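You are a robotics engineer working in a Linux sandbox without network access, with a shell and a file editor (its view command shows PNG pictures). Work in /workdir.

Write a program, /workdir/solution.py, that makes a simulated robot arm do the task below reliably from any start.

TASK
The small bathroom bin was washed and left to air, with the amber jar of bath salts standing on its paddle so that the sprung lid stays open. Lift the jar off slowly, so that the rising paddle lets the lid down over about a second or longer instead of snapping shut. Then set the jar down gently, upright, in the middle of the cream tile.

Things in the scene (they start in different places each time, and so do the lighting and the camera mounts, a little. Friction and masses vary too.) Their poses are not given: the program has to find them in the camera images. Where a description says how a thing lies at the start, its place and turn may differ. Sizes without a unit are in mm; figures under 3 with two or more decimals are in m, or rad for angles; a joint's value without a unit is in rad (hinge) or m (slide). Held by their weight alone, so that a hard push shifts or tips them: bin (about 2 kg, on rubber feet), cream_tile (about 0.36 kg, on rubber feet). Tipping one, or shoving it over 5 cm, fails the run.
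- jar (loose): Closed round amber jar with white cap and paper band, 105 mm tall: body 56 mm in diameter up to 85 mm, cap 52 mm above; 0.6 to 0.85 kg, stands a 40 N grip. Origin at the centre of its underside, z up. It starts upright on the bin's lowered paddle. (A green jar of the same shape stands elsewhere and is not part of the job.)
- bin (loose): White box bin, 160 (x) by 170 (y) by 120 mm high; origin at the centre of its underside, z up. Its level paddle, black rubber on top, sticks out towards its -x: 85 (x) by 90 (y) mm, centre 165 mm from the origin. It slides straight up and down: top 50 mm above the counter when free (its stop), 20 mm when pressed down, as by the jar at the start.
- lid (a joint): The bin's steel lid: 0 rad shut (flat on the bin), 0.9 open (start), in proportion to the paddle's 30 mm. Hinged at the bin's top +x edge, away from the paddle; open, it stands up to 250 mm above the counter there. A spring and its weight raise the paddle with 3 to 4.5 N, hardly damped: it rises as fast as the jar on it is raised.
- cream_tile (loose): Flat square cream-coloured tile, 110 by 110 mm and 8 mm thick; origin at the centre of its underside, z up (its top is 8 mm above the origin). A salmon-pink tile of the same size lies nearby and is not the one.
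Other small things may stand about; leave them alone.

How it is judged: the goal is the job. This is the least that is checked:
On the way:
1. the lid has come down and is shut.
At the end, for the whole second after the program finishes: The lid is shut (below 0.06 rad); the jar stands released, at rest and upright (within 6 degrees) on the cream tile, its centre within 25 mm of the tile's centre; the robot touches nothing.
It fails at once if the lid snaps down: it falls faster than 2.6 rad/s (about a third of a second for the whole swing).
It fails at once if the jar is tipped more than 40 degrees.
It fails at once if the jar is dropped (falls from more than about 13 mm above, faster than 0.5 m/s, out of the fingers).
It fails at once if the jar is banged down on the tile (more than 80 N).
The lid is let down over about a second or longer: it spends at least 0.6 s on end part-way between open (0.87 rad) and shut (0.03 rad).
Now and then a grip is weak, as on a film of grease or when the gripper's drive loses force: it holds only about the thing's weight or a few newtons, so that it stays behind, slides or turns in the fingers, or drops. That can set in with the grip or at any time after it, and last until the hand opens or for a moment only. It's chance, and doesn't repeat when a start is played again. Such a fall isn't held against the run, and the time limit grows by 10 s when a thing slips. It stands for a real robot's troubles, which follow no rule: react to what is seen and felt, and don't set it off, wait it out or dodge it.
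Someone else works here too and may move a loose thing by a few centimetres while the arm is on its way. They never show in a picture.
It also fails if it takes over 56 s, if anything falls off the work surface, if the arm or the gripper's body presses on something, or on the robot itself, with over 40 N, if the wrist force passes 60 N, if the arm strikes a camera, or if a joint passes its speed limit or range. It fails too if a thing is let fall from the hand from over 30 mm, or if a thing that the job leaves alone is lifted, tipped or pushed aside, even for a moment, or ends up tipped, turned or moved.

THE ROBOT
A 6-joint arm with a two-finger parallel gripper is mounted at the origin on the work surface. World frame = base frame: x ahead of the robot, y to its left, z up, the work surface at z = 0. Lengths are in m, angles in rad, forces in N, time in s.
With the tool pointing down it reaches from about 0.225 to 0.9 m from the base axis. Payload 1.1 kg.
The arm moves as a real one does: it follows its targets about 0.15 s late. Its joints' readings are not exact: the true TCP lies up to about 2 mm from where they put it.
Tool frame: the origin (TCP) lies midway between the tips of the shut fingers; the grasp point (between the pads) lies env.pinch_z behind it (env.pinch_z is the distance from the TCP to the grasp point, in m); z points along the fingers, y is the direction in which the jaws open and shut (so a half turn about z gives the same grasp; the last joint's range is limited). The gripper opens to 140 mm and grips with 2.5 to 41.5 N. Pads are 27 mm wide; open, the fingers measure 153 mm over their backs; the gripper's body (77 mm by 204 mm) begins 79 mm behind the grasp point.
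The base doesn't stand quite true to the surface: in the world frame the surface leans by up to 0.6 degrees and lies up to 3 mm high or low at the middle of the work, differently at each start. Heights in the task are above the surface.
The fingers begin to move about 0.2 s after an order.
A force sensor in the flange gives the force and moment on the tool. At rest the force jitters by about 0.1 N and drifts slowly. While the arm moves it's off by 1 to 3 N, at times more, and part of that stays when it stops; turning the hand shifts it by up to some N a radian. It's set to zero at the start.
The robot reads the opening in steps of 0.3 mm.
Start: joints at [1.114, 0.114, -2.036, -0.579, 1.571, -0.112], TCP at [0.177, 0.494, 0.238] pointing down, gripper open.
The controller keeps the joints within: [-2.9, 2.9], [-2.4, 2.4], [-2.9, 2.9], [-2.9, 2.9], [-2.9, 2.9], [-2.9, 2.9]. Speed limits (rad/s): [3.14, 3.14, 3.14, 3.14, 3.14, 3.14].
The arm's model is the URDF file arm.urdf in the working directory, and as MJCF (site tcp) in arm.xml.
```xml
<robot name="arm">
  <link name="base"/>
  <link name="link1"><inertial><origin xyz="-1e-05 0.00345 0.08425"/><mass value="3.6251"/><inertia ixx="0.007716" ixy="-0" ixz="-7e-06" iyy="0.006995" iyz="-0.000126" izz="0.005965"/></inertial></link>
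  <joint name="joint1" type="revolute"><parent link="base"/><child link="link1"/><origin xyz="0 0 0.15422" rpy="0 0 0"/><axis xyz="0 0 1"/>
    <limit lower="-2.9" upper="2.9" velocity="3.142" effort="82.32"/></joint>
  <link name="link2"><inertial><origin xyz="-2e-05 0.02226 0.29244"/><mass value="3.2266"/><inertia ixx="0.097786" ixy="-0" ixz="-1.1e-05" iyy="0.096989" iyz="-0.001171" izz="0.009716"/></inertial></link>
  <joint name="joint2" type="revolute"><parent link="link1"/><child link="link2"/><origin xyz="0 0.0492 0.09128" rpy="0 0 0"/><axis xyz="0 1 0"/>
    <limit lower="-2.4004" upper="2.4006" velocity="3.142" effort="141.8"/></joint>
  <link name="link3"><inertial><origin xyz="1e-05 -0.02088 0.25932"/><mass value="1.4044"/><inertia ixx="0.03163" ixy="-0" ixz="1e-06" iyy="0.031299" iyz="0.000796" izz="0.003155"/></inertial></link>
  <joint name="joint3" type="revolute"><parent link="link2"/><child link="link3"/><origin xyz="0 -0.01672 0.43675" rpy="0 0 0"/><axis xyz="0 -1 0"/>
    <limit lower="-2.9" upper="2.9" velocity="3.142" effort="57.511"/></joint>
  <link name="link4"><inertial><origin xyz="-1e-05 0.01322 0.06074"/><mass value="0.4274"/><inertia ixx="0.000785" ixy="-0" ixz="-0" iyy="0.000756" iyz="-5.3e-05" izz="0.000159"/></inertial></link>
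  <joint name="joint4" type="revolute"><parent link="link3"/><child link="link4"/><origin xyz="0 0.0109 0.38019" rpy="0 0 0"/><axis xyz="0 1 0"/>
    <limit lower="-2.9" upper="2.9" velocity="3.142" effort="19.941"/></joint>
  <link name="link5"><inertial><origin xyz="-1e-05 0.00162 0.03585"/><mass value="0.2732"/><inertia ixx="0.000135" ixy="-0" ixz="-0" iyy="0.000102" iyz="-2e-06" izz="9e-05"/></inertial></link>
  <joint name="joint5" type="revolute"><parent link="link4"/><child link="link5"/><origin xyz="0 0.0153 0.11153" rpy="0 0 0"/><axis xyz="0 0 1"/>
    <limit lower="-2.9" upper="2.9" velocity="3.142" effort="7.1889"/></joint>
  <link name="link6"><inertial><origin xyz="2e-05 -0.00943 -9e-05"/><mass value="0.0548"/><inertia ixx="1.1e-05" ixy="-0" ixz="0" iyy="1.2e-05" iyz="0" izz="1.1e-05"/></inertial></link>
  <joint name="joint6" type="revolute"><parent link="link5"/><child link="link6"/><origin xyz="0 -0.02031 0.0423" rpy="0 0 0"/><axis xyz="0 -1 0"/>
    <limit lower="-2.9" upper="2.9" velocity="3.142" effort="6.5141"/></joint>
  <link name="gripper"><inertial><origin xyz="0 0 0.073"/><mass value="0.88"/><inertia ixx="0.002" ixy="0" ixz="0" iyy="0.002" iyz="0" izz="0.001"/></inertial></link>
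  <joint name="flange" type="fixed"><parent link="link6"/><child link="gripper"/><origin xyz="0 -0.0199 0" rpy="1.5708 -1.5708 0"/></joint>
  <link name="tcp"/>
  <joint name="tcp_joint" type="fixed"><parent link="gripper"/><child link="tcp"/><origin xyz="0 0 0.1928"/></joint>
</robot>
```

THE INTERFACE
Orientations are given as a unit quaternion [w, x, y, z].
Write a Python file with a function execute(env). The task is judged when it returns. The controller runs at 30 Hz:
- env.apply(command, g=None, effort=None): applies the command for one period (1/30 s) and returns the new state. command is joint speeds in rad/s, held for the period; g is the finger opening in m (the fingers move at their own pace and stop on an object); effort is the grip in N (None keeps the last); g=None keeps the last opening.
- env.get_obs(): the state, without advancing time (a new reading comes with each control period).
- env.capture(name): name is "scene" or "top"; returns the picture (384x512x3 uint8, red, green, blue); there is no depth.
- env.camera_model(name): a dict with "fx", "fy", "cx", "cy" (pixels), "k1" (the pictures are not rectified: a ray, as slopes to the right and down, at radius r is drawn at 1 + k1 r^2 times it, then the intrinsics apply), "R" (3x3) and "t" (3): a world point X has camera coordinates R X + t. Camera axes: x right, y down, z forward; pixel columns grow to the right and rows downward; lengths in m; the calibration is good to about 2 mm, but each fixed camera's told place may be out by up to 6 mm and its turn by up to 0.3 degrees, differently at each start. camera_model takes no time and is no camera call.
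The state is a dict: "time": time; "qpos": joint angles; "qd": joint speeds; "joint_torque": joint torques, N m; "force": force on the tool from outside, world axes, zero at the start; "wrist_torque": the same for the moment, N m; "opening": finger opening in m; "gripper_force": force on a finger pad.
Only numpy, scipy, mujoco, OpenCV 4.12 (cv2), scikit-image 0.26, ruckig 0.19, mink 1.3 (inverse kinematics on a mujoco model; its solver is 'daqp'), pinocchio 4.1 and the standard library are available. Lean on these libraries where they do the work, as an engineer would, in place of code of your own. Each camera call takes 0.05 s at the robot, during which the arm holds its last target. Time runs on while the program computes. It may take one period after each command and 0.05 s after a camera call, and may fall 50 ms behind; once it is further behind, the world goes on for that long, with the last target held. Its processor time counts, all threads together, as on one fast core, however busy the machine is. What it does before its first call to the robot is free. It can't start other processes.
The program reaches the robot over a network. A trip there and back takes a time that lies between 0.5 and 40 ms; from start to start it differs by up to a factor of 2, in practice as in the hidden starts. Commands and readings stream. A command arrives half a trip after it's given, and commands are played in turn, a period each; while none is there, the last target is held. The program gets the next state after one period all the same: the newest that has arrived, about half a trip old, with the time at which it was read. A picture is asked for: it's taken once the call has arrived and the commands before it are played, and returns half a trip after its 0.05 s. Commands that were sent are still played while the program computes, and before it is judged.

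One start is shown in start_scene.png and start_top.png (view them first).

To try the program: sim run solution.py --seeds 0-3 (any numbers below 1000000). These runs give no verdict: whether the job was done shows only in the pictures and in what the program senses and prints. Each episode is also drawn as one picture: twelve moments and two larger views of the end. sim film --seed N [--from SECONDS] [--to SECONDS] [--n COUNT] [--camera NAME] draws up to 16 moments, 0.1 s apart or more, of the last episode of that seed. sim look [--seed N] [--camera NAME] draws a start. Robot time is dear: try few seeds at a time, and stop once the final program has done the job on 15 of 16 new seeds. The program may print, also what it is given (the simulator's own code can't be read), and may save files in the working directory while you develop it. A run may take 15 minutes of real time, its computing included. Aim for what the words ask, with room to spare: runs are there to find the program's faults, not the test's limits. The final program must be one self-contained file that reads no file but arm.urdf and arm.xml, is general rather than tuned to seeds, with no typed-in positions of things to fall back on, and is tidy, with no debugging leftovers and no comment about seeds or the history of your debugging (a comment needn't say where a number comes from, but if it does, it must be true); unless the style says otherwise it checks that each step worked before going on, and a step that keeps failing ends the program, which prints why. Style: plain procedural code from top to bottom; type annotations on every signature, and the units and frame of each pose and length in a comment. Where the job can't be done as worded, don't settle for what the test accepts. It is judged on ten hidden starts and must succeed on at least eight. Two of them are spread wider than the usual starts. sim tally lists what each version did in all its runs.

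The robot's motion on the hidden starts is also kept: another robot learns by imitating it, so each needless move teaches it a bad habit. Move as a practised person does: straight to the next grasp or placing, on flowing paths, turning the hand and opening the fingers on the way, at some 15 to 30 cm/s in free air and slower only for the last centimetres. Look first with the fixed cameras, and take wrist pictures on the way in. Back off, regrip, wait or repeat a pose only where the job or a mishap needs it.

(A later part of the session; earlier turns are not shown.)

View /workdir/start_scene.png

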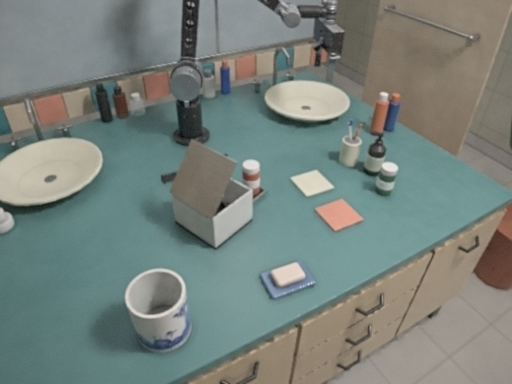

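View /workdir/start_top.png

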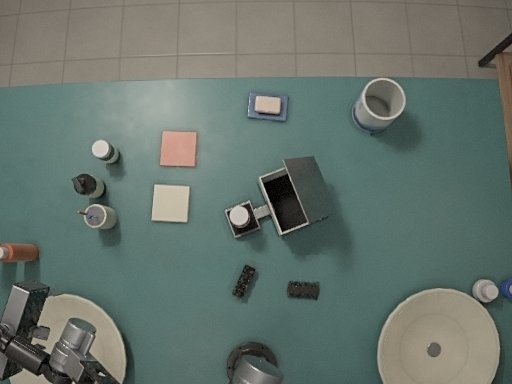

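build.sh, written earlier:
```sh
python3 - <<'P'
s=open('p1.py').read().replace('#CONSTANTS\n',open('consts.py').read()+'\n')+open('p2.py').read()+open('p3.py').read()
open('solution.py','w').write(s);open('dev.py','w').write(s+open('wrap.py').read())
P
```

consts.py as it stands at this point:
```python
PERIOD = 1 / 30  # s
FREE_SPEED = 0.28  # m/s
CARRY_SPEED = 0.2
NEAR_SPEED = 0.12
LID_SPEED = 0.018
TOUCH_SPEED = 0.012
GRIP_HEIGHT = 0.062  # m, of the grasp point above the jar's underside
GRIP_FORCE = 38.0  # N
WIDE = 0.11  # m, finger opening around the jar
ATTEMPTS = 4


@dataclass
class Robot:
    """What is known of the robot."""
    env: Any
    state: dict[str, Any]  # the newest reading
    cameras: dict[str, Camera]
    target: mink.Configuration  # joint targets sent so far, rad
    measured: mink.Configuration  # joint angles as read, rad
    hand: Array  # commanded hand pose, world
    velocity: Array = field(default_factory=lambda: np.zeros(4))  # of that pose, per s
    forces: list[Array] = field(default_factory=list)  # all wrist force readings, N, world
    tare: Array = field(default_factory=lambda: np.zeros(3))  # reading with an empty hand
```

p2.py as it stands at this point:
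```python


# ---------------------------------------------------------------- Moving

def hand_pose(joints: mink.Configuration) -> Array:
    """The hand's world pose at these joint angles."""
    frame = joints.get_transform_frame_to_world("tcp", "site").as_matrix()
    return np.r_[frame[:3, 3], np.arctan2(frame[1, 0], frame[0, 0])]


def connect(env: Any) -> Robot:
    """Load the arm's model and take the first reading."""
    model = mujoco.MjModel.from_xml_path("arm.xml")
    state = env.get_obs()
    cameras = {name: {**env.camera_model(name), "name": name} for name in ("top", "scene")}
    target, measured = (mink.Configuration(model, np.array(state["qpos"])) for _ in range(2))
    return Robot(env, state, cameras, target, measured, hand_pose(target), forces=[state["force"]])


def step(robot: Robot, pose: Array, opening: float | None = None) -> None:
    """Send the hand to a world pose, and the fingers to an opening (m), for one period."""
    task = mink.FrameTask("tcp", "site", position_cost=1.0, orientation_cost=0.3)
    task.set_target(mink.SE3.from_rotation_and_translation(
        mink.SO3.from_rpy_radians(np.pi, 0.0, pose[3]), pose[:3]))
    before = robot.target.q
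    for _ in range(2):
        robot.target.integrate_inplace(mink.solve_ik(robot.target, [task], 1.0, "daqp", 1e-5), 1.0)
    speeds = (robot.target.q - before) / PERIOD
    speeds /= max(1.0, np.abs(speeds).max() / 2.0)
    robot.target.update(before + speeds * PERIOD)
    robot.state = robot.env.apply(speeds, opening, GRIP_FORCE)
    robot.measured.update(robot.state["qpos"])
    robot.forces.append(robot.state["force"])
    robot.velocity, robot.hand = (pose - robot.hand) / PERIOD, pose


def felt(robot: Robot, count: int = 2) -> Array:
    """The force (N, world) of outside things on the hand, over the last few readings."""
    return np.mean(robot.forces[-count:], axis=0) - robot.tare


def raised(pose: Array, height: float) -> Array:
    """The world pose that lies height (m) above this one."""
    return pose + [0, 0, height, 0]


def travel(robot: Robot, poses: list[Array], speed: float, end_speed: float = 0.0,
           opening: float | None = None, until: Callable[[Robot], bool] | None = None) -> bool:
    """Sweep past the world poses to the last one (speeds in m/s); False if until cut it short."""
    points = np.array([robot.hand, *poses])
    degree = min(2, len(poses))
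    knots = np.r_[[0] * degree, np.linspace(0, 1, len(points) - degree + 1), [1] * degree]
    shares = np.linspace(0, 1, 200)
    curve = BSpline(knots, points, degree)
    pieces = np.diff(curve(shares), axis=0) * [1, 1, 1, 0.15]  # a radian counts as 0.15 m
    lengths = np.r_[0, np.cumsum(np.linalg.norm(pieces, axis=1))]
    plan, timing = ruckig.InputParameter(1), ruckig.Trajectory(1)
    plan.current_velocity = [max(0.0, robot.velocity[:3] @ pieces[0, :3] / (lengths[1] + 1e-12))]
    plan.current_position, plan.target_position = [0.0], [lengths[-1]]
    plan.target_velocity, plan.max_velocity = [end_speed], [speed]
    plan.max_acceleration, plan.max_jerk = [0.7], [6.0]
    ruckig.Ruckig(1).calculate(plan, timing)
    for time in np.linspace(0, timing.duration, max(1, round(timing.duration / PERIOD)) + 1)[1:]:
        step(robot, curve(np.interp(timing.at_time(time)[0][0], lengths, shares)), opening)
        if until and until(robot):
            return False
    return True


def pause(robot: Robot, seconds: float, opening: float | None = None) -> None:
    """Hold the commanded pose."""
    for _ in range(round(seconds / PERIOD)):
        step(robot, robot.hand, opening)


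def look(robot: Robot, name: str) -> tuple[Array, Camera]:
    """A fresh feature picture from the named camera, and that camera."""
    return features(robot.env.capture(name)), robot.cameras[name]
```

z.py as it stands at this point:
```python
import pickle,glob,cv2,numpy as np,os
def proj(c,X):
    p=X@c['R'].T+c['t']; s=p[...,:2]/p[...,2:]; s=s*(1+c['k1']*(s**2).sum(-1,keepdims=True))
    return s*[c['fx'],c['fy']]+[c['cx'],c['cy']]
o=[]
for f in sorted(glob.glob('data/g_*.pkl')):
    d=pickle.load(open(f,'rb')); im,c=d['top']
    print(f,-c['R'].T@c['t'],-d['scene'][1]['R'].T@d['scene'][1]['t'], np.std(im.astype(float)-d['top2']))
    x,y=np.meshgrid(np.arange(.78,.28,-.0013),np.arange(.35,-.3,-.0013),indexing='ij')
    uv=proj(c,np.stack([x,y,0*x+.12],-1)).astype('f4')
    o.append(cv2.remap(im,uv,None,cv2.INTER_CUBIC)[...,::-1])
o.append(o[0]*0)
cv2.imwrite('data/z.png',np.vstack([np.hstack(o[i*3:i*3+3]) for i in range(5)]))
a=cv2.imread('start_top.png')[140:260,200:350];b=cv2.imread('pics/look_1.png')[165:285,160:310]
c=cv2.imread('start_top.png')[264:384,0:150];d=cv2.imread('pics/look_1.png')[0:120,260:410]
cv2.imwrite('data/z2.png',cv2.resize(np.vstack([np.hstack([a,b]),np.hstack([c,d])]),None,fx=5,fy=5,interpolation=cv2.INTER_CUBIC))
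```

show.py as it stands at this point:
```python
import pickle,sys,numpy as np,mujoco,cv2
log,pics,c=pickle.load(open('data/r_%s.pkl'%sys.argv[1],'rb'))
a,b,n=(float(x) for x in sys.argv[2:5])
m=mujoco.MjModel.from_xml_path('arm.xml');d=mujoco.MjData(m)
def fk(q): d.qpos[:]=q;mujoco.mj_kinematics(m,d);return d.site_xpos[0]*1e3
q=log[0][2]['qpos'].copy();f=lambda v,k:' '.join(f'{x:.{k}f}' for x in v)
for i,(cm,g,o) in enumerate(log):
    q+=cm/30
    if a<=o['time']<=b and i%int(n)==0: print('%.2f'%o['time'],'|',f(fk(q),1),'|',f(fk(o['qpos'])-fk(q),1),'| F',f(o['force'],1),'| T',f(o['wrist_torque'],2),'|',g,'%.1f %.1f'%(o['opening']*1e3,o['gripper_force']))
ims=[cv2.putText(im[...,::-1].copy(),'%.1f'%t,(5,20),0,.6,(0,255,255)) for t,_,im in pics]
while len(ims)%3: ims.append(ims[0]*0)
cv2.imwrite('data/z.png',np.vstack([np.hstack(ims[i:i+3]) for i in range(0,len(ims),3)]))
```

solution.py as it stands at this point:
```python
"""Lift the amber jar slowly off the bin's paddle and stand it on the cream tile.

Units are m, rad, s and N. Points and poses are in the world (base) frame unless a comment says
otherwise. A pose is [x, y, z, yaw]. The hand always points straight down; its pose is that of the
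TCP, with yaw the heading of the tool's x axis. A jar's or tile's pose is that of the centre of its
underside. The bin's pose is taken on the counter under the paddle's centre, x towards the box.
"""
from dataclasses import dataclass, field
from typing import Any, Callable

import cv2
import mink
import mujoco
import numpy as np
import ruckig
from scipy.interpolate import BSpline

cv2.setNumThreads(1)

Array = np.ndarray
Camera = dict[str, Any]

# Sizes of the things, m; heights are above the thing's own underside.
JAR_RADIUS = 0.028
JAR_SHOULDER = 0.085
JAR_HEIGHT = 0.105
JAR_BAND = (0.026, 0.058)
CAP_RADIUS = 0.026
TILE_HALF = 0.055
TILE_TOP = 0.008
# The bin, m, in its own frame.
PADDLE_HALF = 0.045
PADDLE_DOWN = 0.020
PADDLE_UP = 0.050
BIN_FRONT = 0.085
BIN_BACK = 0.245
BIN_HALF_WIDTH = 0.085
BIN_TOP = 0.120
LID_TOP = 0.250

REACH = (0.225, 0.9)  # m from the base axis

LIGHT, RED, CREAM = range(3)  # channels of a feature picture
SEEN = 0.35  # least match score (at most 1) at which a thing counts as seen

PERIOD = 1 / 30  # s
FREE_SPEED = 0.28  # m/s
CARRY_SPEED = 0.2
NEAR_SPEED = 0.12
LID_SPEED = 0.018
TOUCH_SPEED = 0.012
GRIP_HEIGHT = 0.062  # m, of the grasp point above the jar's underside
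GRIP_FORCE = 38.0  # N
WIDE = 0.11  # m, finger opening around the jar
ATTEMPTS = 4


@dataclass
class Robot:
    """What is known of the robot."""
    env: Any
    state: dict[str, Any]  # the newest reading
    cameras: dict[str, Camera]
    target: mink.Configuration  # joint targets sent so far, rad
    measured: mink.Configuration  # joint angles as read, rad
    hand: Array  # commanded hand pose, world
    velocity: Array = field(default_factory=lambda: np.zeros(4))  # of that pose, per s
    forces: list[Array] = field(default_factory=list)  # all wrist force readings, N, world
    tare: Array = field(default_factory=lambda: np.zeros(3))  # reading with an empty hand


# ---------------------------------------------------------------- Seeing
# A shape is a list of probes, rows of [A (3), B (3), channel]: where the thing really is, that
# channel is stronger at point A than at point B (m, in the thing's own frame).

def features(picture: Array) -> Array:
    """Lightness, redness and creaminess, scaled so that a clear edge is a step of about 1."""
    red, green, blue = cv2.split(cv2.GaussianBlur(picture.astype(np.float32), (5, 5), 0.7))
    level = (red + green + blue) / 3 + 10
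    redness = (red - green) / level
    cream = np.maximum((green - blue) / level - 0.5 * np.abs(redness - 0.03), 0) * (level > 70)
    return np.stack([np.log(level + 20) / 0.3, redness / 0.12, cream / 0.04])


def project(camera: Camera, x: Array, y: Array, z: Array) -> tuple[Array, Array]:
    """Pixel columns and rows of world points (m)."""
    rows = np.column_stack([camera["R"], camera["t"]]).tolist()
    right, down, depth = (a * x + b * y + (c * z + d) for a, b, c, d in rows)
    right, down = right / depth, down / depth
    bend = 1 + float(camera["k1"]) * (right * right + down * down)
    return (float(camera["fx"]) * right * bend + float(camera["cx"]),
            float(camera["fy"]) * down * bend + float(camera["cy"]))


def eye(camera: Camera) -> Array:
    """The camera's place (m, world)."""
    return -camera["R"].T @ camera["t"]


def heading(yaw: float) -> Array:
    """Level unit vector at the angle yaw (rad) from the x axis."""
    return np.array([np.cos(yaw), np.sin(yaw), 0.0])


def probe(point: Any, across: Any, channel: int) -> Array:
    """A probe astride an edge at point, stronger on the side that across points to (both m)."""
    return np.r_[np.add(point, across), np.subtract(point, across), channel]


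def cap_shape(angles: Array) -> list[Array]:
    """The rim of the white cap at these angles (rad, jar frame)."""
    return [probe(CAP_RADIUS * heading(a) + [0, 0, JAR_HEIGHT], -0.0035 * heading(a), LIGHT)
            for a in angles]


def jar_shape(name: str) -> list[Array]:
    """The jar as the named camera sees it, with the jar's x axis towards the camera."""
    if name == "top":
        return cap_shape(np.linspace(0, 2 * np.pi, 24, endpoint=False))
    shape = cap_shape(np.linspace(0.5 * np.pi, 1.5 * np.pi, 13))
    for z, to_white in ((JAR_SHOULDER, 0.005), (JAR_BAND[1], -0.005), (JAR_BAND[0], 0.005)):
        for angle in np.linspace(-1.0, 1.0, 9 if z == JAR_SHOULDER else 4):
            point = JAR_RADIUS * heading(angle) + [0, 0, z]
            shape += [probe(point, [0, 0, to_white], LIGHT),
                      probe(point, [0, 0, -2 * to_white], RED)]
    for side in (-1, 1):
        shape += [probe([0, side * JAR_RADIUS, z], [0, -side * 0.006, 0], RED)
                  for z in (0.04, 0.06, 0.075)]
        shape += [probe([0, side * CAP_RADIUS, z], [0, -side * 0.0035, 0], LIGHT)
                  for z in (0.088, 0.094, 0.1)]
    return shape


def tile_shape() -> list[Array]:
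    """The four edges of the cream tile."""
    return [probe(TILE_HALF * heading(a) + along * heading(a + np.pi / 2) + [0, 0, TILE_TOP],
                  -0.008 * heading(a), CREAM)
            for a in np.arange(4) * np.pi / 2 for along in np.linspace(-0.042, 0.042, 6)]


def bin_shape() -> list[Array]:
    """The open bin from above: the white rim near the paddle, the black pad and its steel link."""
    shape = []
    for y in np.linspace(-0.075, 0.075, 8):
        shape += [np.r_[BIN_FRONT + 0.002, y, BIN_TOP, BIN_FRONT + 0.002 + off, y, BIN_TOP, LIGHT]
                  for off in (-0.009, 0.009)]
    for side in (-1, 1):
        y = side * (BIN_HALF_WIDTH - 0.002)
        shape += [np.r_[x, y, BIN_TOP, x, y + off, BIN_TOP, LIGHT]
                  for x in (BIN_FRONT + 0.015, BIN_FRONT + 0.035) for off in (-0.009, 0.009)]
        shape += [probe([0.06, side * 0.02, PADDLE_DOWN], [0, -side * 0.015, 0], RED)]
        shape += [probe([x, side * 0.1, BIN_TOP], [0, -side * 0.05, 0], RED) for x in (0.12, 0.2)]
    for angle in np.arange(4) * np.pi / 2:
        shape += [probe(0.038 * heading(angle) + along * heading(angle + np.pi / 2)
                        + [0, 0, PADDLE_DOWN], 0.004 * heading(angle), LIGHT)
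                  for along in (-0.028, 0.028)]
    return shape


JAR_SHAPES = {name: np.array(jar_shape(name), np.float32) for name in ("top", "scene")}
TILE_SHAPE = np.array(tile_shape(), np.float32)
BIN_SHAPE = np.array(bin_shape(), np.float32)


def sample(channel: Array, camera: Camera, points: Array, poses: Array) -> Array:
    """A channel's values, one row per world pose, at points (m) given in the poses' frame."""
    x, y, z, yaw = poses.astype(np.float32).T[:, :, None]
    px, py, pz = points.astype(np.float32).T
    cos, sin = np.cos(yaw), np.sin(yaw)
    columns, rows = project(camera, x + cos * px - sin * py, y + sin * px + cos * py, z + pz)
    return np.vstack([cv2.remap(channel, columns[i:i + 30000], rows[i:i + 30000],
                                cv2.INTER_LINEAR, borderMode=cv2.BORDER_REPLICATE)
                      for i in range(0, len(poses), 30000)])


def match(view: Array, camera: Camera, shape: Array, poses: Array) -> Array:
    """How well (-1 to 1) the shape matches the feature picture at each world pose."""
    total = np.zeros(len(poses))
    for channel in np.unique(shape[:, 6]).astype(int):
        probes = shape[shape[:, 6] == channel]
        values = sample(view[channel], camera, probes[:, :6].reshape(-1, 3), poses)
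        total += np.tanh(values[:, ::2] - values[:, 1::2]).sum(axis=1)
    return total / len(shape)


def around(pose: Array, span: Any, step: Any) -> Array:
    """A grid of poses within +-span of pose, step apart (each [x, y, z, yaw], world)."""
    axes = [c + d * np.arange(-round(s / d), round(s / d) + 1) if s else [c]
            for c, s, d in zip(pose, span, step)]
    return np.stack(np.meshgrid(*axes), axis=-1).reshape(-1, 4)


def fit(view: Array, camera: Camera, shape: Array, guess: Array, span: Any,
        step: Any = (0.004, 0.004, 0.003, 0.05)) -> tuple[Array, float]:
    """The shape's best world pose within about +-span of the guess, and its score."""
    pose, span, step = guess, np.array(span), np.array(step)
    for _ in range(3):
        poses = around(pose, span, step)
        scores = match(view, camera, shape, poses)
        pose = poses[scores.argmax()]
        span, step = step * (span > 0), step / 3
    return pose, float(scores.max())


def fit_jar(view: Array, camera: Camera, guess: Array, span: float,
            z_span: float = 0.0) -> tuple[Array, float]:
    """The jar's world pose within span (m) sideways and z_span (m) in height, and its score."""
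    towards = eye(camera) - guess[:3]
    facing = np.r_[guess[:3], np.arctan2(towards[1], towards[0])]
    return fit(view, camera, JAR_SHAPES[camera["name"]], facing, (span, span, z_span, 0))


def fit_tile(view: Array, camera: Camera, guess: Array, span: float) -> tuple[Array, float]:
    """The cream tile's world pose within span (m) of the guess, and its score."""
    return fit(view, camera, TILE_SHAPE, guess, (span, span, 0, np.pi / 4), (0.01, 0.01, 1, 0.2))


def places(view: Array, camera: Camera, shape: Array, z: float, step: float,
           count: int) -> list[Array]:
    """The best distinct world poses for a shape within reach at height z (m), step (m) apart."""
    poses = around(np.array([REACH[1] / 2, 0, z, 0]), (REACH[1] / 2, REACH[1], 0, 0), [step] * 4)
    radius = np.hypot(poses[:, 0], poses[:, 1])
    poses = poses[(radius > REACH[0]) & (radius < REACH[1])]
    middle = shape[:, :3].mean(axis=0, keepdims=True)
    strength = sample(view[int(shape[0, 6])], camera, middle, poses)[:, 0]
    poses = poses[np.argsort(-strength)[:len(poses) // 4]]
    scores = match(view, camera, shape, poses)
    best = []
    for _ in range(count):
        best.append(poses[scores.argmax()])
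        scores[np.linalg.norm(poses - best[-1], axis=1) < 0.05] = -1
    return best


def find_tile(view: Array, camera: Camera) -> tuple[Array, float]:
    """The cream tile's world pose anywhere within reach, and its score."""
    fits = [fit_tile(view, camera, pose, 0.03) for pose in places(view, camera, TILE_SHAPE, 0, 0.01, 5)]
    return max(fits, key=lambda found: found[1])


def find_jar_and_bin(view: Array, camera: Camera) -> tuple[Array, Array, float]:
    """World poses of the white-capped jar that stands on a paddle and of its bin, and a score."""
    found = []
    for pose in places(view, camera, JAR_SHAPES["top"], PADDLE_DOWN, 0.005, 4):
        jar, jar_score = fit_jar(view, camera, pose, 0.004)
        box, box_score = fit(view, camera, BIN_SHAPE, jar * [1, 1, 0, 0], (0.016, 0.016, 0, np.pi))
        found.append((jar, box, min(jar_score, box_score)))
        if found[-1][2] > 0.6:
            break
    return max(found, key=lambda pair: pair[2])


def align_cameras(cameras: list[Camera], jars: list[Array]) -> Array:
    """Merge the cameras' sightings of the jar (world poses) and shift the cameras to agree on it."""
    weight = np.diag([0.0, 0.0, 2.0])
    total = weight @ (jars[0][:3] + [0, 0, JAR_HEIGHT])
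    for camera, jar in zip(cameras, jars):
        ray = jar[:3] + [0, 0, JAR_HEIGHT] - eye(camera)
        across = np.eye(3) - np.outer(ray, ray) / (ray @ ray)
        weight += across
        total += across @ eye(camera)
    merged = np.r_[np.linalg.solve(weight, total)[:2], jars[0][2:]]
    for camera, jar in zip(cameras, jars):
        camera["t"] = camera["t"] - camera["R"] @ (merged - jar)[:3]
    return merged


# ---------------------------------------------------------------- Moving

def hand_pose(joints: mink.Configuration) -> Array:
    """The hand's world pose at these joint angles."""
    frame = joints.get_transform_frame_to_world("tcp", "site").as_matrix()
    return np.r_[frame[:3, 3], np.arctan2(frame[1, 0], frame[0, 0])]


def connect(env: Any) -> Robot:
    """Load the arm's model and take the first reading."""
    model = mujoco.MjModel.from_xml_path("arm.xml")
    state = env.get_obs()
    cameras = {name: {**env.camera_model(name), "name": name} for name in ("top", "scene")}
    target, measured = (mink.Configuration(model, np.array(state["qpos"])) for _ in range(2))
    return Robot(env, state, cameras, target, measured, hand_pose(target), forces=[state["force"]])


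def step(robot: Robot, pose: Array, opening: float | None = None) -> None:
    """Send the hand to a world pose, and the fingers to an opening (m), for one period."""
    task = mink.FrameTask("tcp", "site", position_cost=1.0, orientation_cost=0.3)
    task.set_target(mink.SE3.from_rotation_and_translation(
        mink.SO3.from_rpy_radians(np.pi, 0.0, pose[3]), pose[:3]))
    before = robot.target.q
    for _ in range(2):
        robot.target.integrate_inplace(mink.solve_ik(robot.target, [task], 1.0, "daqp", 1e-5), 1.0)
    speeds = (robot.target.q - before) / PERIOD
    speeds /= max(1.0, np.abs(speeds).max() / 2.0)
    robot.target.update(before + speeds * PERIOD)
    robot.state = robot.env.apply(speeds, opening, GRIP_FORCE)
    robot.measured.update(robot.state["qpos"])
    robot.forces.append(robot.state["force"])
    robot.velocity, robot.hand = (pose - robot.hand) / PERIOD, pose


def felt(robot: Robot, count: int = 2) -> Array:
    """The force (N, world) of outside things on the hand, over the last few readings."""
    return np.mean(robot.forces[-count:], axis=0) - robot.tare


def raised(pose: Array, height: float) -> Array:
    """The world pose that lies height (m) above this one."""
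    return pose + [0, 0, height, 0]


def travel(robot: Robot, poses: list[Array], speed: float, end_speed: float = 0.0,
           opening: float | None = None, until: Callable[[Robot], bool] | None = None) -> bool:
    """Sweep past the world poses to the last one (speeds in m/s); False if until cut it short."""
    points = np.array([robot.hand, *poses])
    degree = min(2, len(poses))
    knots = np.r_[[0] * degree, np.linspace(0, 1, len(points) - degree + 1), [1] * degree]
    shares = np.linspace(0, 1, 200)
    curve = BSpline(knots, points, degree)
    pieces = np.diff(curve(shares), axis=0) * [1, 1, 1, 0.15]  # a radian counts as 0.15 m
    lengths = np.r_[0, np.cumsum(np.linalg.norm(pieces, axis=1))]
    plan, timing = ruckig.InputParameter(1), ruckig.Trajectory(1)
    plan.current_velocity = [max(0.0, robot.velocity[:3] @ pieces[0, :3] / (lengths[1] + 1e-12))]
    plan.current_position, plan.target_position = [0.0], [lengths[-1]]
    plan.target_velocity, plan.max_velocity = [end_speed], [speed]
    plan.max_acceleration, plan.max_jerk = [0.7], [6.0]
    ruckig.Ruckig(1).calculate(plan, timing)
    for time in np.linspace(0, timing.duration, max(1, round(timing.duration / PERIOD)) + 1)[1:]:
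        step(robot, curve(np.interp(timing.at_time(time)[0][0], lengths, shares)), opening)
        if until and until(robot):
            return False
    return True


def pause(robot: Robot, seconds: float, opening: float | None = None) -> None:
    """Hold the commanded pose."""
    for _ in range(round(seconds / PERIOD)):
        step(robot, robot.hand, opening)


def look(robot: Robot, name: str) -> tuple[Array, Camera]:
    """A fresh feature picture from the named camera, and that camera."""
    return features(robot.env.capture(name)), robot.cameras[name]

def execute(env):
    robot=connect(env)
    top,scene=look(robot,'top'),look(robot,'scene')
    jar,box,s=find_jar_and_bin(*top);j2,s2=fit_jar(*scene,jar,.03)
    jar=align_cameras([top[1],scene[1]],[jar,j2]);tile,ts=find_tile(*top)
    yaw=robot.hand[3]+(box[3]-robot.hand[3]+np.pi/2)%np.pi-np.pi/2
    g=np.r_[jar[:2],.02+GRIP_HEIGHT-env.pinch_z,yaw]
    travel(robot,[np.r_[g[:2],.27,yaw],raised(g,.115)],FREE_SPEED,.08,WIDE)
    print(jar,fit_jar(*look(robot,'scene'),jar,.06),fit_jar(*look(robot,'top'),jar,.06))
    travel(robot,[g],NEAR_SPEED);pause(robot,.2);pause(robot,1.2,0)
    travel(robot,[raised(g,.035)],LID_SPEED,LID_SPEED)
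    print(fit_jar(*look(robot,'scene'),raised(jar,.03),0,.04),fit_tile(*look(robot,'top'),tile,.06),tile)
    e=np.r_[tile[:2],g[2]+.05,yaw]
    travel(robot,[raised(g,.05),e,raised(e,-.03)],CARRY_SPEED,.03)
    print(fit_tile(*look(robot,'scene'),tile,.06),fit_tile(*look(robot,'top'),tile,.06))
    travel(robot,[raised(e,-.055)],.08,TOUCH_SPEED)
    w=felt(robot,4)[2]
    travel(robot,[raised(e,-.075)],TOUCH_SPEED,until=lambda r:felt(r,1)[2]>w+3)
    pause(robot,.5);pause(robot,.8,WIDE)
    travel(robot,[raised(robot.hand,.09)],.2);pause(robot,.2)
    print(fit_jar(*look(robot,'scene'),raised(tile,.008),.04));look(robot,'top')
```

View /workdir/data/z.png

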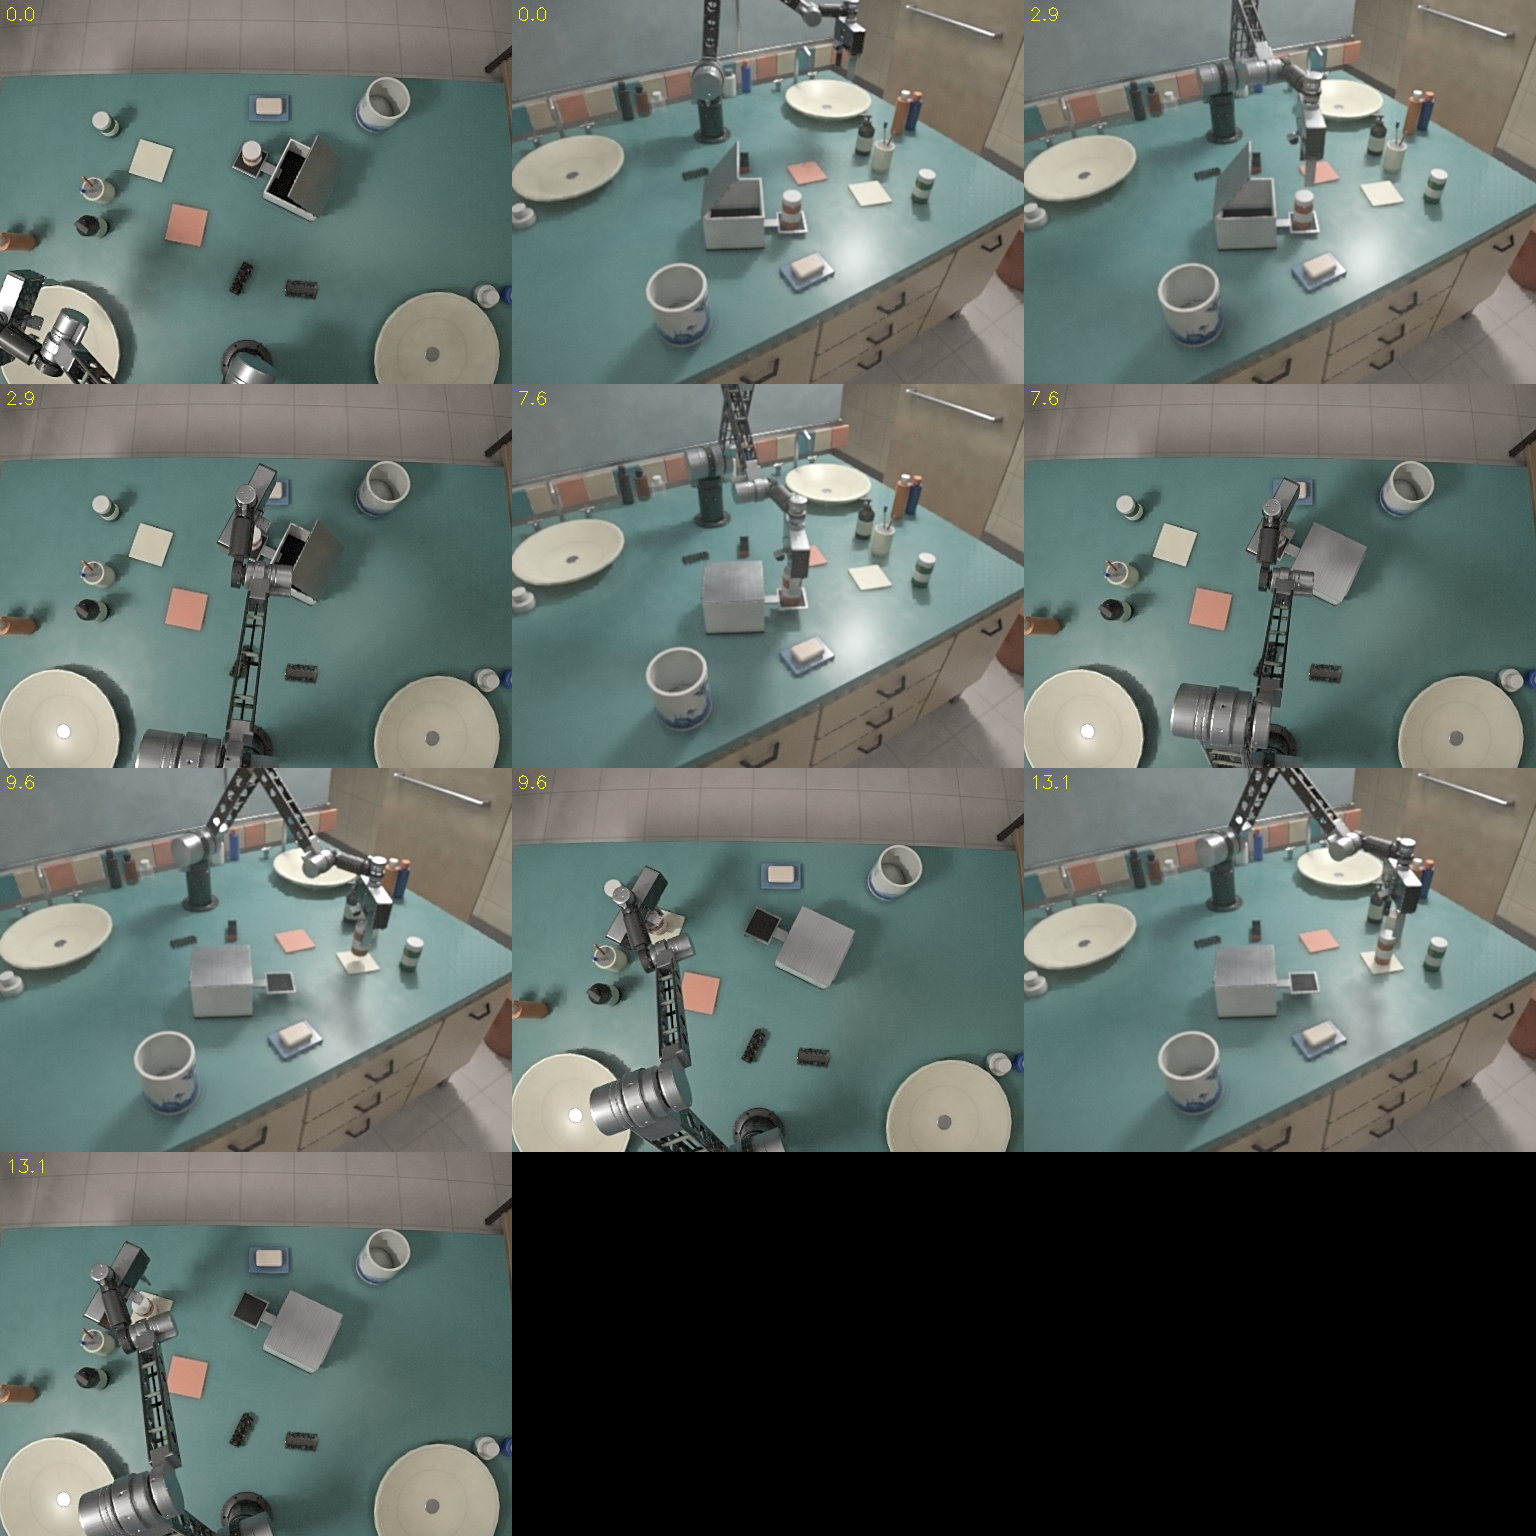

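```bash
cd /workdir; cat > consts.py <<'E'
PERIOD = 1 / 30  # s
FREE_SPEED = 0.28  # m/s, empty hand in free air
CARRY_SPEED = 0.2  # m/s, with the jar
NEAR_SPEED = 0.12  # m/s, fingers going down around the jar
LOWER_SPEED = 0.05  # m/s, jar a few centimetres above its support
LID_SPEED = 0.02  # m/s, so that the paddle's 30 mm take 1.5 s
TOUCH_SPEED = 0.012  # m/s, jar about to land

GRIP_HEIGHT = 0.065  # m, grasp point above the jar's underside
HOVER = 0.11  # m above the grasp, where the fingers are clear of the cap and do not hide it
WIDE = 0.11  # m, finger opening around the jar
BODY_OPENING = (0.0535, 0.059)  # m, openings read with the jar's body between the pads
GRIP_FORCE = 38.0  # N
LEAST_WEIGHT = 5.0  # N, the lightest jar less the force sensor's error
ATTEMPTS = 3


@dataclass
class Robot:
    """What is known of the robot."""
    env: Any
    state: dict[str, Any]  # the newest reading
    cameras: dict[str, Camera]
    target: mink.Configuration  # joint targets sent so far, rad
    measured: mink.Configuration  # joint angles as read, rad
    hand: Array  # commanded hand pose, world
    velocity: Array = field(default_factory=lambda: np.zeros(4))  # of that pose, per s
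    forces: list[Array] = field(default_factory=list)  # all wrist force readings, N, world
    tare: Array = field(default_factory=lambda: np.zeros(3))  # N, world, read with an empty hand


@dataclass
class Things:
    """What is known of the things; all poses are in the world frame."""
    jar: Array
    box: Array  # the bin
    tile: Array
    clutter: Array  # [x, y] rows, m, where other things stand near the tile
    jar_in_scene: bool  # whether the scene camera can see the jar
    open_mouth: float  # lightness of the bin's mouth with the lid open
E
python3 - <<'E'
s=open('p1.py').read()
s=s.replace("np.linspace(-1.0, 1.0, 9 if z == JAR_SHOULDER else 4)","np.linspace(-1.1, 1.1, 8 if z == JAR_SHOULDER else 6)")
s=s.replace("""    fits = [fit_tile(view, camera, pose, 0.03) for pose in places(view, camera, TILE_SHAPE, 0, 0.01, 5)]
""","""    fits = [fit_tile(view, camera, pose, 0.03)
            for pose in places(view, camera, TILE_SHAPE, 0.0, 0.01, 8)]
""").replace("PADDLE_DOWN, 0.005, 4)","PADDLE_DOWN, 0.005, 6)").replace("found[-1][2] > 0.6","found[-1][2] > 0.7")
s=s.replace('''"""Merge the cameras' sightings of the jar (world poses) and shift the cameras to agree on it."""
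    weight = np.diag([0.0, 0.0, 2.0])
''','''"""Triangulate the cameras' world poses of the jar, and shift the cameras to agree on it."""
    weight = np.diag([0.0, 0.0, 2.0])  # the cap's known height counts twice as much as a ray
''')
s=s.replace("counts as seen\n","counts as seen\nSURE = 0.55  # least score in a search of the whole counter\n")
s+='''

def find_clutter(views: list[tuple[Array, Camera]], tile: Array, box: Array) -> Array:
    """Places ([x, y] rows, m, world) near the tile where all views show something standing."""
    spots = around(tile * [1, 1, 0, 0], (0.2, 0.2, 0, 0), [0.008] * 4)
    column = np.array([[0, 0, z] for z in (0.02, 0.05, 0.08)])
    standing = np.linalg.norm((spots - tile)[:, :2], axis=1) > 1.5 * TILE_HALF
    for along, radius in ((0.0, 0.08), ((BIN_FRONT + BIN_BACK) / 2, 0.14)):
        standing &= np.linalg.norm(spots[:, :3] - box[:3] - along * heading(box[3]), axis=1) > radius
    for view, camera in views:
        redness = sample(view[RED], camera, column, spots)
        standing &= ((redness > -1.0) & (redness < 1.5)).all(axis=1)  # not counter, not pink tile
    return spots[standing, :2]


def mouth_lightness(view: Array, camera: Camera, box: Array) -> float:
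    """Lightness of the front of the bin's mouth from above: black if open, steel if shut."""
    points = around(np.array([BIN_FRONT + 0.03, -0.0, BIN_TOP, 0]), (0.01, 0.05, 0, 0), [0.01] * 4)
    return float(np.median(sample(view[LIGHT], camera, points[:, :3], box[None])))


def track_tile(view: Array, camera: Camera, tile: Array) -> tuple[Array, float]:
    """The tile's world pose, changed only if it clearly lies elsewhere now, and its score."""
    _, stay_score = fit(view, camera, TILE_SHAPE, tile, (0.002, 0.002, 0, 0), [0.002] * 4)
    moved, score = fit_tile(view, camera, tile, 0.06)
    return (moved, score) if score > max(SEEN, stay_score + 0.1) else (tile, stay_score)


def jar_slide(view: Array, camera: Camera, jar: Array) -> float:
    """How far (m) the held jar is seen below the world pose it should have; 0 if not clearly."""
    _, stay_score = fit_jar(view, camera, jar, 0.001, 0.001)
    lower, score = fit_jar(view, camera, jar - [0, 0, 0.018, 0], 0.001, 0.018)
    return float(jar[2] - lower[2]) if score > stay_score + 0.08 else 0.0
'''.replace("-0.0, BIN","0, BIN")
open('p1.py','w').write(s)
s=open('p2.py').read()
s=s.replace("    plan, timing = ","    if lengths[-1] < 1e-4:\n        return True\n    plan, timing = ")
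s=s.replace("""    plan.current_velocity = [max(0.0, robot.velocity[:3] @ pieces[0, :3] / (lengths[1] + 1e-12))]
""","""    onward = robot.velocity[:3] @ pieces[0, :3] / (lengths[1] + 1e-12)
    stoppable = (ACCELERATION * lengths[-1]) ** 0.5 if lengths[-1] > 0.03 else 4 * lengths[-1]
    plan.current_velocity = [np.clip(onward, 0.0, stoppable)]
""".replace("    stoppable = (ACCELERATION * lengths[-1]) ** 0.5 if lengths[-1] > 0.03 else 4 * lengths[-1]\n","    cap = 5 * lengths[-1]  # m/s; faster ends would overshoot a short path\n").replace("stoppable","cap")).replace("[end_speed], [speed]","[min(end_speed, cap)], [speed]")
open('p2.py','w').write(s)
E
cat > p3.py <<'E'


# ---------------------------------------------------------------- Handling the jar

def grasp_pose(robot: Robot, jar: Array, yaw: float) -> Array:
    """The hand's world pose, at this yaw (rad), that holds a jar at this world pose."""
    return np.r_[jar[:2], jar[2] + GRIP_HEIGHT - robot.env.pinch_z, yaw]


def held_jar(robot: Robot) -> Array:
    """The world pose the held jar has if it has not slid."""
    return raised(hand_pose(robot.measured), robot.env.pinch_z - GRIP_HEIGHT)


def apart(first: Array, second: Array) -> float:
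    """Level distance (m) between two world poses."""
    return float(np.linalg.norm(first[:2] - second[:2]))


def support_height(things: Things, pose: Array) -> float:
    """Height (m) at which a jar comes to stand below this world pose."""
    if apart(pose, things.box) < PADDLE_HALF:
        return PADDLE_DOWN
    return TILE_TOP if apart(pose, things.tile) < TILE_HALF + 0.01 else 0.0


def picking_yaw(robot: Robot, box: Array) -> float:
    """The nearest hand yaw (rad) with the jaws along the bin's front, clear of the lid's swing."""
    return robot.hand[3] + (box[3] - robot.hand[3] + np.pi / 2) % np.pi - np.pi / 2


def placing_yaw(robot: Robot, things: Things) -> float:
    """The hand yaw (rad) that keeps its body 6 cm from the clutter with the least turning."""
    turns = np.linspace(-0.8, 0.8, 17)
    offsets = things.clutter - things.tile[:2]
    room = []
    for yaw in robot.hand[3] + turns:
        local = offsets @ np.array([heading(yaw)[:2], heading(yaw + np.pi / 2)[:2]]).T
        gaps = np.linalg.norm(np.maximum(np.abs(local) - HAND_HALF, 0), axis=1)
        room.append(gaps.min(initial=0.06))
    return robot.hand[3] + turns[np.argmax(room - 0.015 * np.abs(turns))]


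def detour(box: Array, pose: Array) -> list[Array]:
    """A world pose to sweep past, if the bin is in the way between its paddle and this pose."""
    sideways = heading(box[3] + np.pi / 2)
    along, across = (pose - box)[:3] @ heading(box[3]), (pose - box)[:3] @ sideways
    if along < 0.25 * abs(across):
        return []
    return [np.r_[box[:2] + np.copysign(max(abs(across), 0.25), across) * sideways[:2], pose[2:]]]


def blocked(robot: Robot) -> bool:
    """Whether the empty hand has run into something."""
    return bool(np.linalg.norm(felt(robot)) > 8.0)


def on_body(robot: Robot) -> bool:
    """Whether the fingers are as far apart as the jar's body is wide."""
    return BODY_OPENING[0] < robot.state["opening"] < BODY_OPENING[1]


def grip_failing(robot: Robot) -> bool:
    """Whether the pads have lost their force or left the jar's body."""
    return robot.state["gripper_force"] < 0.6 * GRIP_FORCE or not on_body(robot)


def jar_slipping(robot: Robot) -> bool:
    """Whether the grip on the carried jar is failing or most of its weight has gone."""
    return grip_failing(robot) or -felt(robot, 3)[2] < LEAST_WEIGHT / 2


def ease_off(robot: Robot) -> None:
    """After a touch, take back the part of the descent that the lagging arm has still to make."""
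    lag = hand_pose(robot.measured)[2] - robot.hand[2]
    step(robot, raised(robot.hand, max(0.0, lag - 0.0025)))


def grip(robot: Robot) -> None:
    """Close the fingers until they stop, and zero the force from just before they touch."""
    openings = []
    for _ in range(round(1.5 / PERIOD)):
        step(robot, robot.hand, 0.0)
        openings.append(robot.state["opening"])
        if openings[-1] > 2 * JAR_RADIUS + 0.018:
            robot.tare = np.median(robot.forces[-4:], axis=0)
        elif len(openings) > 3 and openings[-3] - openings[-1] < 0.0005:
            return


def release(robot: Robot) -> None:
    """Open the fingers until they are clear of the jar."""
    for _ in range(round(2.0 / PERIOD)):
        step(robot, robot.hand, WIDE)
        if robot.state["opening"] > 2 * JAR_RADIUS + 0.02:
            return
    raise RuntimeError("the fingers do not open")


def lower(robot: Robot, landing: Array, force: float) -> None:
    """Lower the jar towards the hand's world pose landing until it stands: until the upward
    force on the hand stays above force (N), or the jar has left the fingers."""
    def landed(robot: Robot) -> bool:
        return felt(robot, 1)[2] > force or robot.state["opening"] < 1.5 * CAP_RADIUS

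    near = raised(landing, 0.006)
    for _ in range(2 * ATTEMPTS):
        height = robot.hand[2] - near[2]
        free = height < 0.002 or travel(robot, [raised(near, 0.7 * height), near], LOWER_SPEED,
                                        TOUCH_SPEED, until=landed)
        if free and travel(robot, [raised(landing, -0.012)], TOUCH_SPEED, until=landed):
            return
        ease_off(robot)
        pause(robot, 2 * PERIOD)
        if landed(robot):
            return


# ---------------------------------------------------------------- The steps of the job

def survey(robot: Robot) -> Things:
    """Find everything with the fixed cameras."""
    top, scene = look(robot, "top"), look(robot, "scene")
    jar, box, score = find_jar_and_bin(*top)
    if score < SURE:
        raise RuntimeError("no jar is seen on the bin's paddle")
    side_jar, side_score = fit_jar(*scene, jar, 0.024)
    if side_score > SEEN:
        merged = align_cameras([top[1], scene[1]], [jar, side_jar])
        box, jar = box + merged - jar, merged
    tile, score = find_tile(*top)
    if score < SURE:
        raise RuntimeError("the cream tile is not seen")
    return Things(jar, box, tile, find_clutter([top, scene], tile, box), side_score > SEEN,
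                  mouth_lightness(*top, box))


def beside(robot: Robot, things: Things) -> Array:
    """A hand pose (world) left of the jar and above the clutter, out of the top camera's way."""
    left = heading(np.arctan2(things.jar[1], things.jar[0]) + np.pi / 2)
    return np.r_[things.jar[:2] + 0.13 * left[:2], TRAVEL_HEIGHT - 0.03,
                 picking_yaw(robot, things.box)]


def approach(robot: Robot, things: Things) -> None:
    """Sweep towards the jar as far as a camera can still see it."""
    if things.jar_in_scene:
        hover = raised(grasp_pose(robot, things.jar, picking_yaw(robot, things.box)), HOVER)
        path = [np.r_[hover[:2], TRAVEL_HEIGHT, hover[3]], hover]
    else:
        path = [beside(robot, things)]
    travel(robot, detour(things.box, robot.hand) + path, FREE_SPEED, 0.1, WIDE)


def sight_jar(robot: Robot, things: Things) -> None:
    """Look for the standing jar again, since it may have been moved or have fallen."""
    for name in ("scene", "top") if things.jar_in_scene else ("top",):
        if name == "top" and apart(robot.hand, beside(robot, things)) > 0.01:
            aside = beside(robot, things)
            travel(robot, [np.r_[robot.hand[:2], aside[2:]], aside], FREE_SPEED)
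        view = look(robot, name)
        jar, score = fit_jar(*view, things.jar, 0.06)
        if support_height(things, jar) != jar[2] and things.jar[2] != PADDLE_DOWN:
            jar, score = fit_jar(*view, np.r_[jar[:2], support_height(things, jar), 0], 0.03)
        if score > (SEEN if name == "scene" else CLEAR):
            if things.jar[2] == PADDLE_DOWN and apart(jar, things.box) > 0.015:
                things.box[:2] += jar[:2] - things.jar[:2]
            things.jar = jar
            return
    raise RuntimeError("the jar is not seen standing upright")


def lift(robot: Robot, on_paddle: bool) -> bool:
    """Raise the gripped jar clear of its support, slowly on the paddle; True if it came along."""
    start = len(robot.forces)
    rise, speed = (PADDLE_UP - PADDLE_DOWN + 0.013, LID_SPEED) if on_paddle else (0.03, LOWER_SPEED)
    if not travel(robot, [raised(robot.hand, rise)], speed, LID_SPEED, until=grip_failing):
        return False
    loads = robot.tare[2] - np.array(robot.forces[start:])[:, 2]
    weight = loads[-4:].mean()
    # At its stop, with the lid shut, the paddle no longer bears part of the weight.
    if weight < LEAST_WEIGHT or (on_paddle and weight - np.percentile(loads, 35) < 1.5):
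        return False
    return jar_slide(*look(robot, "scene"), held_jar(robot)) < 0.006


def pick(robot: Robot, things: Things) -> bool:
    """Grasp and lift the jar, regripping if it slips; False if it is not where it was seen."""
    grasp = grasp_pose(robot, things.jar, picking_yaw(robot, things.box))
    height = robot.hand[2] - grasp[2]
    path = [raised(grasp, height - 0.01), raised(grasp, 0.06), grasp]
    for _ in range(ATTEMPTS):
        if not travel(robot, path, NEAR_SPEED, until=blocked):
            ease_off(robot)
            print("The hand met something on its way down to the jar.")
            return False
        grip(robot)
        if not on_body(robot):
            print("The fingers did not close on the jar's body.")
            return False
        if not grip_failing(robot):
            if lift(robot, things.jar[2] == PADDLE_DOWN):
                return True
            lower(robot, grasp, PRESS)
        print("The grip did not hold the jar; gripping again.")
        release(robot)
        path = [grasp]
    raise RuntimeError("the jar keeps slipping when lifted")


def carry(robot: Robot, things: Things) -> bool:
    """Carry the jar low to just above the tile; False if it slips on the way."""
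    things.tile, _ = track_tile(*look(robot, "top"), things.tile)
    above = grasp_pose(robot, raised(things.tile, TILE_TOP + 0.03), placing_yaw(robot, things))
    high = raised(above, min(0.035, 0.3 * apart(robot.hand, above)))
    path = [high, above]
    if things.jar[2] == PADDLE_DOWN:
        path = detour(things.box, high) + path
    return travel(robot, [raised(robot.hand, 0.01)] + path, CARRY_SPEED, 0.03, until=jar_slipping)


def set_down(robot: Robot, things: Things) -> None:
    """Check where the tile is and how the jar hangs, then lower the jar until the tile bears it."""
    scene = look(robot, "scene")
    slide = jar_slide(*scene, raised(robot.hand, robot.env.pinch_z - GRIP_HEIGHT + 0.004))
    tile, score = track_tile(*scene, things.tile)
    if score < SURE:
        tile, _ = max((tile, score), track_tile(*look(robot, "top"), things.tile),
                      key=lambda found: found[1])
    things.tile = tile
    landing = grasp_pose(robot, raised(tile, TILE_TOP + slide), robot.hand[3])
    lower(robot, landing, np.clip(felt(robot, 6)[2] + 4.0, -LEAST_WEIGHT / 2, PRESS))


def rescue(robot: Robot, things: Things) -> None:
    """Stop, and stand the slipping jar on whatever is below, but not on the paddle's edge."""
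    print("The jar slipped on the way; putting it down to grip it again.")
    slipped_at = held_jar(robot)
    stop = robot.hand + 0.15 * robot.velocity * [1, 1, 0, 0]
    distance = apart(stop, things.box)
    if distance < JAR_RADIUS:
        stop[:2] = things.jar[:2]
    elif distance < PADDLE_CLEAR:
        stop[:2] = things.box[:2] + (stop - things.box)[:2] * PADDLE_CLEAR / distance
    travel(robot, [stop], CARRY_SPEED)
    if robot.state["opening"] > 1.5 * CAP_RADIUS:
        lower(robot, grasp_pose(robot, np.r_[stop[:2], support_height(things, stop)], stop[3]), PRESS)
    else:
        stop = (stop + slipped_at) / 2
    things.jar = np.r_[stop[:2], support_height(things, stop), 0]


def do_job(robot: Robot) -> None:
    """Move the jar to the tile, taking it up again until it is seen standing in the middle."""
    things = survey(robot)
    approach(robot, things)
    sight_jar(robot, things)
    for _ in range(ATTEMPTS + 1):
        if pick(robot, things):
            if carry(robot, things):
                set_down(robot, things)
                things.jar = np.r_[robot.hand[:2], TILE_TOP, 0]
            else:
                rescue(robot, things)
            things.jar_in_scene = True
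        release(robot)
        clear = grasp_pose(robot, things.jar, 0)[2] + HOVER
        travel(robot, [raised(robot.hand, clear - robot.hand[2])], FREE_SPEED)
        sight_jar(robot, things)
        if apart(things.jar, things.tile) < 0.02:
            break
    else:
        raise RuntimeError("the jar could not be brought to the middle of the tile")
    if mouth_lightness(*look(robot, "top"), things.box) < things.open_mouth + 1.0:
        raise RuntimeError("the jar is on the tile, but the lid does not look shut")
    print(f"Done: the lid is shut and the jar is seen {1000 * apart(things.jar, things.tile):.0f} mm"
          " from the tile's centre.")


def execute(env: Any) -> None:
    """Do the job, or print why it could not be done."""
    try:
        do_job(connect(env))
    except RuntimeError as reason:
        print(f"Stopped: {reason}.")
E
python3 - <<'E'
s=open('p1.py').read()
s=s.replace("whole counter\n","whole counter\nCLEAR = 0.7  # score of a thing in plain view of the top camera\n").replace("found[-1][2] > 0.7","found[-1][2] > CLEAR").replace("LID_TOP = 0.250\n","").replace("PADDLE_DOWN = 0.020\n","PADDLE_CLEAR = 0.1  # a jar this far from the paddle's centre misses its corners\nPADDLE_DOWN = 0.020\n").replace("base axis\n","base axis\nHAND_HALF = (0.039, 0.102)  # m, half the gripper's body along the tool's x and y\n")
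open('p1.py','w').write(s)
s=open('consts.py').read()
s=s.replace("GRIP_HEIGHT =","TRAVEL_HEIGHT = 0.27  # m, world z that the empty hand arcs towards, over the clutter\nGRIP_HEIGHT =").replace("ATTEMPTS =","PRESS = 2.5  # N, upward on the hand: the jar stands on something firm, not the paddle's spring\nATTEMPTS =")
open('consts.py','w').write(s)
E
sh build.sh; cat > t2.py <<'E'
from solution import *
import pickle,glob
class E:
    pinch_z=.0115
    def __init__(s,d): s.d=d
    def get_obs(s): return s.d['obs']
    def capture(s,n): return s.d[n][0]
    def camera_model(s,n): return s.d[n][1]
o=[]
for f in sorted(glob.glob('data/g_*.pkl')):
    d=pickle.load(open(f,'rb'));r=connect(E(d));t=survey(r);r.hand[3]=picking_yaw(r,t.box);y=placing_yaw(r,t)
    v,c=look(r,'scene');j,s=fit_jar(v,c,t.jar,.01);P=around(j,(.1,.1,0,0),[.002]*4);S=match(v,c,JAR_SHAPES['scene'],P)
    print('turn %.2f'%(y-r.hand[3]),len(t.clutter),detour(t.box,t.tile),'scene %.2f false %.2f'%(s,S[np.linalg.norm(P-j,axis=1)>.025].max()),t.open_mouth)
    im=d['top'][0][...,::-1].copy();c=r.cameras['top']
    for u,v in zip(*project(c,*t.clutter.T,0.)): im[int(v),int(u)]=(0,0,255)
    Q=np.array([t.tile[:3]+a*.039*heading(y)+b*.102*heading(y+np.pi/2) for a,b in((1,1),(1,-1),(-1,-1),(-1,1))])
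    cv2.polylines(im,[np.int32(np.c_[project(c,*Q.T)])],True,(0,255,255));o.append(im[70:300,40:340])
o.append(o[0]*0)
cv2.imwrite('data/z.png',np.vstack([np.hstack(o[i*5:i*5+5]) for i in range(3)]))
E
python3 t2.py
```

View /workdir/data/z.png

```text
turn 0.00 0 [] scene 0.81 false 0.35 12.187045097351074
turn 0.00 1 [] scene 0.63 false 0.18 13.37373161315918
turn 0.00 99 [] scene 0.51 false 0.21 12.249638557434082
turn 0.00 39 [] scene 0.74 false 0.25 12.254769325256348
turn 0.00 15 [] scene 0.75 false 0.24 13.703364372253418
turn 0.00 65 [] scene 0.62 false 0.23 12.67619800567627
turn 0.40 72 [] scene 0.63 false 0.22 12.258758544921875
turn 0.00 0 [] scene 0.55 false 0.24 12.37639331817627
turn -0.20 105 [] scene 0.62 false 0.21 13.244840621948242
turn 0.00 47 [] scene 0.70 false 0.21 12.87657642364502
turn 0.00 63 [] scene 0.56 false 0.21 12.534500122070312
turn 0.00 0 [] scene 0.75 false 0.26 14.306060791015625
turn 0.00 74 [] scene 0.68 false 0.32 13.730292320251465
turn 0.00 0 [] scene 0.78 false 0.34 14.170574188232422
```

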